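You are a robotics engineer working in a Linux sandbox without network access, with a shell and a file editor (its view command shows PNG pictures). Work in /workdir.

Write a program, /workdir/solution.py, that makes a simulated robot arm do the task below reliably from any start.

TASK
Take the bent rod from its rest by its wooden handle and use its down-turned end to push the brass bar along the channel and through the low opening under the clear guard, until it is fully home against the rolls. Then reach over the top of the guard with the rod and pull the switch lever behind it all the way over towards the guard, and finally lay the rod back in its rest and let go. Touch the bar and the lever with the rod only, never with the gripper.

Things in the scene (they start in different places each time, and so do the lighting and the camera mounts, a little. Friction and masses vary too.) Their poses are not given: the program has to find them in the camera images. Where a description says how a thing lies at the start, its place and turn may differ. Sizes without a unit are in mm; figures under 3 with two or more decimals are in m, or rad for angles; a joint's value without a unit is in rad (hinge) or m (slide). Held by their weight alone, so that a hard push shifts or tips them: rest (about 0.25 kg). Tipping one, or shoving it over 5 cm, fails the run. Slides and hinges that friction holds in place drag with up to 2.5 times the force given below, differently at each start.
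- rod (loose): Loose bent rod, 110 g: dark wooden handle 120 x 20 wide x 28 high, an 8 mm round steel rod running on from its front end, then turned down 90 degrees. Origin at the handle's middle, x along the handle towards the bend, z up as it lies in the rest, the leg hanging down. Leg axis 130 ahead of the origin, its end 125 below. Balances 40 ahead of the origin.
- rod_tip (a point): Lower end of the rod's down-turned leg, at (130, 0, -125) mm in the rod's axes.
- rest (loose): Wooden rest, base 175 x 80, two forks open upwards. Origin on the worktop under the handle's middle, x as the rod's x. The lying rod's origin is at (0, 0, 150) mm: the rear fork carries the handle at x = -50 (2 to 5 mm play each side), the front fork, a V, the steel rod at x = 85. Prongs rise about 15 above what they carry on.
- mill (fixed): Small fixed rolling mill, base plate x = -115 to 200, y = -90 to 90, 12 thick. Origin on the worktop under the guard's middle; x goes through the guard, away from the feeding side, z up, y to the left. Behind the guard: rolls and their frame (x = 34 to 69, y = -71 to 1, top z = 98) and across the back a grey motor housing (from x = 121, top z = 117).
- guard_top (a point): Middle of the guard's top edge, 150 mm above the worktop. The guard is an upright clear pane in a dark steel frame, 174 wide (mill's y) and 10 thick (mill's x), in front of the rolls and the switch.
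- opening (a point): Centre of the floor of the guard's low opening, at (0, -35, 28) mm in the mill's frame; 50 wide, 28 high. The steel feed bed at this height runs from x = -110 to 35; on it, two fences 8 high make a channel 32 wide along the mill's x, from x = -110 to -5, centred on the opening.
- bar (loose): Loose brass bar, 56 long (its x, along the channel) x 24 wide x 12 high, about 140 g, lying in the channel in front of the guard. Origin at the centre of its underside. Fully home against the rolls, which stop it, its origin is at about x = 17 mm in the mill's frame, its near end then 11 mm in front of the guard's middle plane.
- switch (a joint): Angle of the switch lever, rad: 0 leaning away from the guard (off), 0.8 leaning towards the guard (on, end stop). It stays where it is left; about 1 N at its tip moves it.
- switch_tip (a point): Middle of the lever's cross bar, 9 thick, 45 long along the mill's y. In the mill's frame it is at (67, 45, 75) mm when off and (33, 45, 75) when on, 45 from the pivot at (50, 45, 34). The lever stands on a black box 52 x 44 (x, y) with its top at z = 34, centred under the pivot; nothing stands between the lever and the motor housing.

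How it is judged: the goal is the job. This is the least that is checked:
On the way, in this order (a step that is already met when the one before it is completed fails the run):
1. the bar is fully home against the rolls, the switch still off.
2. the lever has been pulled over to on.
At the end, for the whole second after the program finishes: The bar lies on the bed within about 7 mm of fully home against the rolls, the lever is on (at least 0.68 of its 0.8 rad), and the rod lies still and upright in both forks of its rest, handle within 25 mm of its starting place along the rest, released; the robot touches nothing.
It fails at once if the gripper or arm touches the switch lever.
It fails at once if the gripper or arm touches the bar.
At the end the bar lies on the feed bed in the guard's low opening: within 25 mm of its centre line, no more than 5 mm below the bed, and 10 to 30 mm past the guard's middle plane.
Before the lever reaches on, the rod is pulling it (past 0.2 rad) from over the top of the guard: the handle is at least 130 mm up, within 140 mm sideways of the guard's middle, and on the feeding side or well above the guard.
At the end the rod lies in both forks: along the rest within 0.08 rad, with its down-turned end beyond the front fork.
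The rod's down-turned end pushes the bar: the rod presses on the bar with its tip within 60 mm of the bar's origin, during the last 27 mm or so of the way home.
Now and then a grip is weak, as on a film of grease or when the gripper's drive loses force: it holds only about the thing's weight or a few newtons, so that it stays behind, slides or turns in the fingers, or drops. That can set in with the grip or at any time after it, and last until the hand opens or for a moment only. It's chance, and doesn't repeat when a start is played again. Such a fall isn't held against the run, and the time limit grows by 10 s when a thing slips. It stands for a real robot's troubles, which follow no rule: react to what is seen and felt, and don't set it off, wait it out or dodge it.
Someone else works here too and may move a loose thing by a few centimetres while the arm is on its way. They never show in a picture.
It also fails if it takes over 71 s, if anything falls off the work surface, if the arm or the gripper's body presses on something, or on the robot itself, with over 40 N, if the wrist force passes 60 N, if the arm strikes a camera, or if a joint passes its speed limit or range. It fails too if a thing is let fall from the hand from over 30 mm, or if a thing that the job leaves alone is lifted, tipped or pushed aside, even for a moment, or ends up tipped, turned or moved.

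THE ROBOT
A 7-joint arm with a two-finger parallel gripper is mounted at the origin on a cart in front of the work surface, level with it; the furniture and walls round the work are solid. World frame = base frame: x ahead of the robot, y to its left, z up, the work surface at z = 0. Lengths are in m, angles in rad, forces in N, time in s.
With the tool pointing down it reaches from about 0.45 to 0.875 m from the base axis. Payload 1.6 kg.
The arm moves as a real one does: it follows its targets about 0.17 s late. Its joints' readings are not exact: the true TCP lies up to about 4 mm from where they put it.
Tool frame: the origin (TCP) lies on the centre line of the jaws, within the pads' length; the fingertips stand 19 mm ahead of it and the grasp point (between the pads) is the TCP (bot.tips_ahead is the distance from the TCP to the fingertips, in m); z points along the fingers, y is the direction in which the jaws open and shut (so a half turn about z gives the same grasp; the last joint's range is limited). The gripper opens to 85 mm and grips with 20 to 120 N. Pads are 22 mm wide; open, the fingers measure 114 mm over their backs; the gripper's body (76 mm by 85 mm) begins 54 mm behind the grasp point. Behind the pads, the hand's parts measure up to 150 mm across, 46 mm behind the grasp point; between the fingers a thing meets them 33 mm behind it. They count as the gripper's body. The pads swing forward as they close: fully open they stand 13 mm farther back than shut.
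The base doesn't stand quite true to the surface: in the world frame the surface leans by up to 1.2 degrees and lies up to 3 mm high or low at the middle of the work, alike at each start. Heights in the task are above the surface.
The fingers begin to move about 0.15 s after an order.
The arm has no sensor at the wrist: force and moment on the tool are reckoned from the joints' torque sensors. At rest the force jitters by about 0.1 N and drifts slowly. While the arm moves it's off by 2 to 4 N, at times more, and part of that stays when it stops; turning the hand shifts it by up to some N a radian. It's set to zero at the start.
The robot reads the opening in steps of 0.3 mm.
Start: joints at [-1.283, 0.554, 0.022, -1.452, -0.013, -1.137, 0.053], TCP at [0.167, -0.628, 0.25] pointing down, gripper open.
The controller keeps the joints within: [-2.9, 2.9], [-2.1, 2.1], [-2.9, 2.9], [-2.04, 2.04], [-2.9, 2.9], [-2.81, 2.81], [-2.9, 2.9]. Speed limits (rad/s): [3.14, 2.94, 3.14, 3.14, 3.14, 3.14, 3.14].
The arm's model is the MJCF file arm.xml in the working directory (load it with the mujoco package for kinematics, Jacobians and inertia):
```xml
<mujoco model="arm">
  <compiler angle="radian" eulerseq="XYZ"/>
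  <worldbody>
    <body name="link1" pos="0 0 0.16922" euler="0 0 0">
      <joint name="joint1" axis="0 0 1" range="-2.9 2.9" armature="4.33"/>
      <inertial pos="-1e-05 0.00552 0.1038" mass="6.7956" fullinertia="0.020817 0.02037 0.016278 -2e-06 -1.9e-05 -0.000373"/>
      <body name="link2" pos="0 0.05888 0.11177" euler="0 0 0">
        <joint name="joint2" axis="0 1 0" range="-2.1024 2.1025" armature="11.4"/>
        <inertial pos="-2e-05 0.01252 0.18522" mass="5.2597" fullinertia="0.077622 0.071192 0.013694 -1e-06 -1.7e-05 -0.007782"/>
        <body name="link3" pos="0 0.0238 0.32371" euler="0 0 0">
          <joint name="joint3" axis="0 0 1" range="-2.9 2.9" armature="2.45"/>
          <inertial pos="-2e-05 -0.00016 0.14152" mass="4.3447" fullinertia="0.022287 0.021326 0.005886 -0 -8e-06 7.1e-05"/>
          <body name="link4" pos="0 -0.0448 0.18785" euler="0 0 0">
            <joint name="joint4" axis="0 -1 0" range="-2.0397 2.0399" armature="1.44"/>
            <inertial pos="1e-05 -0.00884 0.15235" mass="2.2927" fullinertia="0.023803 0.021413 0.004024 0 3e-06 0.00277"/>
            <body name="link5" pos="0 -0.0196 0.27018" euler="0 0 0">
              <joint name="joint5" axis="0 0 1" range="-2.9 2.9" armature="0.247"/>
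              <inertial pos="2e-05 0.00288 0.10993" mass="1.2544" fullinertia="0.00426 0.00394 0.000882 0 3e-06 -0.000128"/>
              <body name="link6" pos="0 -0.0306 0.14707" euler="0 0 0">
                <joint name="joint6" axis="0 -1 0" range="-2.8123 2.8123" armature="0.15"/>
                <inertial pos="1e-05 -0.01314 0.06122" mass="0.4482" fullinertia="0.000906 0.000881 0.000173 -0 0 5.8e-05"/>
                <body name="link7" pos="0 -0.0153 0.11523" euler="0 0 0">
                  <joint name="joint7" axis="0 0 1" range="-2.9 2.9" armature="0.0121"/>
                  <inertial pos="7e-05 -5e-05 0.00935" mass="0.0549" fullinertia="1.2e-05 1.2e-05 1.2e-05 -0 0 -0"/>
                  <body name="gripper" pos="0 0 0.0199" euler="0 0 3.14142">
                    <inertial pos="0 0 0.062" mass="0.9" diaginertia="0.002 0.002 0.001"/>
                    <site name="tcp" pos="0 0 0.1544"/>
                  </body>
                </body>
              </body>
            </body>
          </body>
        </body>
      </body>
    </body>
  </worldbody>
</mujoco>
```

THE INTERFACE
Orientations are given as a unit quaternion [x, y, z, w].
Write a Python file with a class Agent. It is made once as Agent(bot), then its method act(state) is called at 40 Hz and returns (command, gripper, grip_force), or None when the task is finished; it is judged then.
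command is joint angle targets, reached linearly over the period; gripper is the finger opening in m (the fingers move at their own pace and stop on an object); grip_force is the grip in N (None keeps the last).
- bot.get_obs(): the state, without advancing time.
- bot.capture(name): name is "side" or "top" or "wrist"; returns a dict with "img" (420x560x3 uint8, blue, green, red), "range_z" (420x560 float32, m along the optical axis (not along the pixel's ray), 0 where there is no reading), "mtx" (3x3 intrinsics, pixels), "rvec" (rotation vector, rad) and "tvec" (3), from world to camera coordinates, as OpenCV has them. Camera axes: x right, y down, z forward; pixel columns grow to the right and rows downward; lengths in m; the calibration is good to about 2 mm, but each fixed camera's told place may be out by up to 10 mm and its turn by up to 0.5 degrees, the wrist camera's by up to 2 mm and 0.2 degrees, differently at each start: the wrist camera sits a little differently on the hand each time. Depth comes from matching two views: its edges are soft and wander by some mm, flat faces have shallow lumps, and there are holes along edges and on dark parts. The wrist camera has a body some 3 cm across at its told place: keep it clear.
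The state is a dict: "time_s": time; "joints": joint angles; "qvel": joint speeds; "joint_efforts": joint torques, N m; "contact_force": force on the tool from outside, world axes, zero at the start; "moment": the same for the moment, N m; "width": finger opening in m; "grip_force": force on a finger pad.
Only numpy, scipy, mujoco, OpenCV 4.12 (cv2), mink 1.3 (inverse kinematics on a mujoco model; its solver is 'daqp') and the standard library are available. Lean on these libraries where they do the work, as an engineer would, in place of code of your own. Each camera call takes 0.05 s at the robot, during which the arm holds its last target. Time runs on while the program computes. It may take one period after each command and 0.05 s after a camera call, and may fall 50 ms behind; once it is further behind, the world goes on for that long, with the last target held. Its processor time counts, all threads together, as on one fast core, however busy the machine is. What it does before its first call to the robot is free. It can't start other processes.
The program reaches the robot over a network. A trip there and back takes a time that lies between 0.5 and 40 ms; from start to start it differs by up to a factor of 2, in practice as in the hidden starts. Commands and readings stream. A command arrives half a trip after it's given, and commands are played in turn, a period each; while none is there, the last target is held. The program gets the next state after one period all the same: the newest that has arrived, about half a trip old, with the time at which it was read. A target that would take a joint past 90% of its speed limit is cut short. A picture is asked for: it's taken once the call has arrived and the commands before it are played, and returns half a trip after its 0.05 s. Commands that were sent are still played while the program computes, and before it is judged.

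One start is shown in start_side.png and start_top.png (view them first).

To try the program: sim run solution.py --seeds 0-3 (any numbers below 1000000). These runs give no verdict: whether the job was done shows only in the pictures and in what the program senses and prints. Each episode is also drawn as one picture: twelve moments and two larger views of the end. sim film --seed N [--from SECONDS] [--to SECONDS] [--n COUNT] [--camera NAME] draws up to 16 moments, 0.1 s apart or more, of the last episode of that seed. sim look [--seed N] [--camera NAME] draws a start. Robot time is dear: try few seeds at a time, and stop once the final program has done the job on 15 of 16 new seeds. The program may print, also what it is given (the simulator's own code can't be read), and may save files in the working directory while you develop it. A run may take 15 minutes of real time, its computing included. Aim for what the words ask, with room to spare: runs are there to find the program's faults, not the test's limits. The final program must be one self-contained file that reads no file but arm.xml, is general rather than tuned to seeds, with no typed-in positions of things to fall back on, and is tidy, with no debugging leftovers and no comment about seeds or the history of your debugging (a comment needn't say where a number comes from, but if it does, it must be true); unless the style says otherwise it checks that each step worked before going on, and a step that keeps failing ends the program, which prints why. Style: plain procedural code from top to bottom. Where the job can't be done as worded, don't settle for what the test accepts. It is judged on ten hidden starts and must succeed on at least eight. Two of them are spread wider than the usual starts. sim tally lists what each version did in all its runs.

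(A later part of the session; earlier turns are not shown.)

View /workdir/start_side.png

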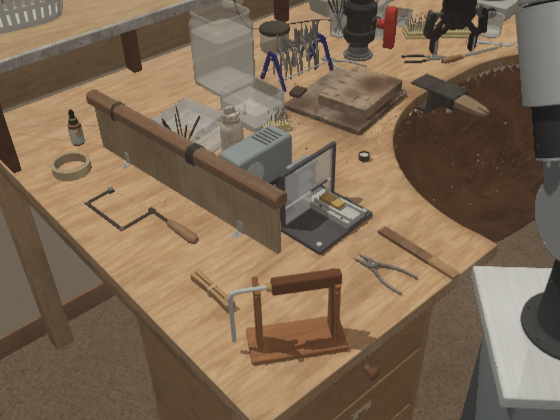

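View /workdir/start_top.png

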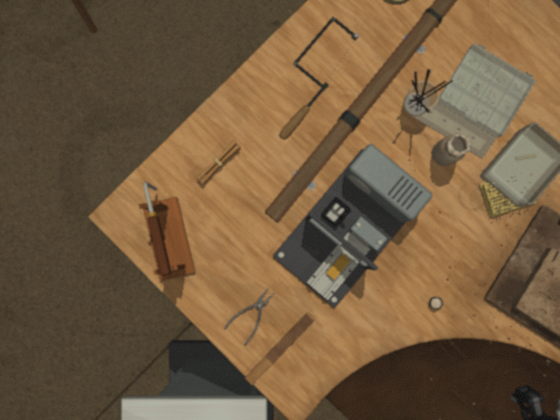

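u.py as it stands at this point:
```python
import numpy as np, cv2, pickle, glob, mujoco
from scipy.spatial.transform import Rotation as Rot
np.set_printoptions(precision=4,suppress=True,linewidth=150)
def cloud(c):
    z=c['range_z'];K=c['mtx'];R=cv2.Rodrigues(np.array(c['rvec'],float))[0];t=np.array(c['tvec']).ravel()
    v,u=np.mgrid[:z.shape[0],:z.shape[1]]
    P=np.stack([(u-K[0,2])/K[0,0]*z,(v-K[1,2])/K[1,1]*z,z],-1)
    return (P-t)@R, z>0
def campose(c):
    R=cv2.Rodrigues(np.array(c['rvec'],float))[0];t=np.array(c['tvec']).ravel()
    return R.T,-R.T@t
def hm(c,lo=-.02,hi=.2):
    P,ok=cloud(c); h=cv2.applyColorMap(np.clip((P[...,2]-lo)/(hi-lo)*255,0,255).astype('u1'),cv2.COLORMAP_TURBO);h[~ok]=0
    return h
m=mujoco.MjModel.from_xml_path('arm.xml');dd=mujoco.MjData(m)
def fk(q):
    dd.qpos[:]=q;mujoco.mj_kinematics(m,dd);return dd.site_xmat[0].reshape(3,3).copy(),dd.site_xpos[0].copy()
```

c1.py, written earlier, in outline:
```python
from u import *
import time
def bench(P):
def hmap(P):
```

```bash
cd /workdir; cat > a1.py <<'E'
from u import *
from c1 import bench
caps,log=pickle.load(open('d/e1149.pkl','rb'))
C={n:(c,s) for n,c,s in caps}
def fr(x,y,z,yaw):
    T=np.eye(4);T[:3,:3]=Rot.from_euler('z',yaw).as_matrix();T[:3,3]=x,y,z;return T
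def pts(n):
    c=C[n][0];P,ok=cloud(c);ok&=c['range_z']>.06
    return P[ok],c['img'][ok]
def plane(P):
    P=P[np.abs(P[:,2])<.03][::5];A=np.c_[P[:,:2],np.ones(len(P))];c=np.array([-.014,0,.007])
    for tol in (.006,.004,.003,.002,.0015,.0015):
        k=np.abs(A@c-P[:,2])<tol;c=np.linalg.lstsq(A[k],P[k,2],rcond=None)[0]
    return c,np.std(A[k]@c-P[k,2])
def onplane(c,x,y,yaw):
    z=np.array([-c[0],-c[1],1]);z/=np.linalg.norm(z);yy=np.cross(z,[np.cos(yaw),np.sin(yaw),0]);yy/=np.linalg.norm(yy)
    T=np.eye(4);T[:3,:3]=np.c_[np.cross(yy,z),yy,z];T[:3,3]=x,y,c@[x,y,1];return T
def scat(L,col,a,b,ra,rb,s=3):
    im=np.zeros((int((rb[1]-rb[0])*s),int((ra[1]-ra[0])*s),3),'u1')
    for g in range(-300,300,10):
        cc=(90,90,90) if g%50==0 else (35,35,35)
        cv2.line(im,(int((g-ra[0])*s),0),(int((g-ra[0])*s),9999),cc);cv2.line(im,(0,int((rb[1]-g)*s)),(9999,int((rb[1]-g)*s)),cc)
        if g%50==0:
            cv2.putText(im,str(g),(int((g-ra[0])*s),12),0,.4,(255,255,255));cv2.putText(im,str(g),(0,int((rb[1]-g)*s)),0,.4,(255,255,255))
    o=np.argsort(L[:,2]);L=L[o];col=col[o]
    u=((L[:,a]-ra[0])*s).astype(int);v=((rb[1]-L[:,b])*s).astype(int);k=(u>=0)&(v>=0)&(u<im.shape[1]-1)&(v<im.shape[0]-1)
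    for du in (0,1):
        for dv in (0,1): im[v[k]+dv,u[k]+du]=col[k]
    return im
def turbo(z,lo=-20,hi=180): return cv2.applyColorMap(np.clip((z-lo)/(hi-lo)*255,0,255).astype('u1')[:,None],cv2.COLORMAP_TURBO)[:,0]
if __name__=='__main__':
    for n in C: print(n,plane(pts(n)[0]), np.median(np.abs(1)))
    o=[]
    for n in ('m1','m4','m2','h1'):
        P,col=pts(n);T=onplane(plane(P)[0],.4525,-.4075,np.radians(-48));L=(P-T[:3,3])@T[:3,:3]*1000
        k=(np.abs(L[:,1])<110)
        o.append(np.hstack([scat(L,turbo(L[:,2]),0,1,(-140,200),(-110,110)),scat(L[k],turbo(L[k,1],-100,100),0,2,(-140,200),(-20,200))]))
    cv2.imwrite('m.png',np.vstack(o[:3]))
    o=[]
    for n in ('r0','r2','r5','r6'):
        P,col=pts(n);T=onplane(plane(P)[0],.5625,.0725,np.radians(-18));L=(P-T[:3,3])@T[:3,:3]*1000
        k=(np.abs(L[:,1])<50)&(L[:,2]<180);k2=k&(L[:,0]>50)&(L[:,0]<105);k3=k&(L[:,0]<-30)
        o.append(np.hstack([scat(L[k],turbo(L[k,2]),0,1,(-90,150),(-90,90)),scat(L[k],turbo(L[k,1],-40,40),0,2,(-90,150),(0,180)),scat(L[k2],turbo(L[k2,0],50,105),1,2,(-50,50),(0,180)),scat(L[k3],turbo(L[k3,0],-70,-30),1,2,(-50,50),(0,180))]))
    cv2.imwrite('m2.png',np.vstack(o))
    t=np.array([s['time_s'] for s,q in log]);F=np.array([s['contact_force'] for s,q in log]);M=np.array([s['moment'] for s,q in log])
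    im=np.full((900,2000,3),255,'u1')
    V=np.array([np.abs(s['qvel']).max() for s,q in log])
    for j,cc in enumerate([(0,0,255),(0,160,0),(255,0,0)]):
        cv2.polylines(im,[np.c_[t*60,250-F[:,j]*20].astype('i4')],False,cc);cv2.polylines(im,[np.c_[t*60,650-M[:,j]*100].astype('i4')],False,cc)
    cv2.polylines(im,[np.c_[t*60,899-V*100].astype('i4')],False,(0,0,0))
    cv2.imwrite('m3.png',im)
    for n,(c,s) in C.items():
        i=[k for k,(ss,q) in enumerate(log) if ss['time_s']==s['time_s']][0]
        print(n,(fk(s['joints'])[1]-fk(log[i][1])[1])*1000,(fk(log[i-10][0]['joints'])[1]-fk(log[i][1])[1])*1000,(fk(log[i-15][0]['joints'])[1]-fk(log[i][1])[1])*1000)
E
python a1.py
```

View /workdir/m.png

View /workdir/m2.png

View /workdir/m3.png

```text
m0 (array([-0.0124,  0.0019,  0.0074]), np.float64(0.0007204109444164031)) 1.0
m1 (array([-0.0124,  0.0019,  0.0077]), np.float64(0.0006680814078393119)) 1.0
m2 (array([-0.0123,  0.0018,  0.0078]), np.float64(0.0006844089028981115)) 1.0
m3 (array([-0.0123,  0.0021,  0.0074]), np.float64(0.000683249382117375)) 1.0
m4 (array([-0.0159,  0.0024,  0.0093]), np.float64(0.000681530799548559)) 1.0
r0 (array([-0.0121,  0.0054,  0.0064]), np.float64(0.0007136084365643113)) 1.0
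r1 (array([-0.0123,  0.0057,  0.0066]), np.float64(0.0006969100109517434)) 1.0
r2 (array([-0.0125,  0.0057,  0.0066]), np.float64(0.0006788787280290748)) 1.0
r3 (array([-0.0126,  0.0061,  0.0067]), np.float64(0.0006473219963543371)) 1.0
r4 (array([-0.0124,  0.0059,  0.0066]), np.float64(0.0006516636294236453)) 1.0
r5 (array([-0.0124,  0.0058,  0.0066]), np.float64(0.0006821429282466045)) 1.0
r6 (array([-0.0123,  0.0056,  0.0066]), np.float64(0.0007318113047724564)) 1.0
h0 (array([-0.0166,  0.002 ,  0.0092]), np.float64(0.0007300599898436768)) 1.0
h1 (array([-0.0163,  0.0022,  0.0093]), np.float64(0.0006700164271800962)) 1.0
m0 [-0.3894 -0.3215  0.0579] [-0.7276 -0.4938  0.0647] [-1.1837 -0.6412  0.0459]
m1 [ 0.1876 -0.0184  0.1689] [ 0.4468 -0.1087  0.4509] [ 0.7294 -0.1824  1.0698]
m2 [ 0.0325 -0.0089 -0.2037] [ 0.1622 -0.122  -0.3581] [ 0.5247 -0.4529 -0.203 ]
m3 [-0.0298  0.0838  0.5794] [-0.376   0.3729  0.1665] [-1.3423  1.0568 -0.9093]
m4 [ 0.1966  0.1114 -0.0892] [ 0.7418  0.4005 -0.263 ] [ 1.46    0.6279 -0.2702]
r0 [-0.0371 -0.4723  0.1506] [-0.3098 -0.8375  0.2711] [-0.7925 -1.4054  0.2923]
r1 [ 0.0864 -0.1443  0.1739] [ 0.2193 -0.099   0.3802] [0.2774 0.0049 0.8412]
r2 [-0.0417  0.0202  0.411 ] [-0.282  -0.0171  0.3609] [-0.9693 -0.0145 -0.046 ]
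r3 [0.1302 0.1162 0.3791] [ 0.1953 -0.1616  0.522 ] [ 0.0272 -0.3972  0.8106]
r4 [0.2493 0.0686 0.1246] [0.2482 0.0707 0.122 ] [0.2494 0.069  0.1228]
r5 [-0.0778  0.0286 -0.3785] [-0.1272  0.0197 -0.6175] [ 0.0722  0.0541 -0.9341]
r6 [ 0.0052  0.036  -0.4056] [ 0.1035 -0.1001 -0.9295] [ 0.5242 -0.0955 -1.1852]
h0 [0.1123 0.276  0.1407] [0.1576 0.7441 0.3522] [0.292  1.5595 0.3667]
Traceback (most recent call last):
  File "/workdir/a1.py", line 53, in <module>
    i=[k for k,(ss,q) in enumerate(log) if ss['time_s']==s['time_s']][0]
      ~~~~~~~~~~~~~~~~~~~~~~~~~~~~~~~~~~~~~~~~~~~~~~~~~~~~~~~~~~~~~~~^^^
IndexError: list index out of range
```

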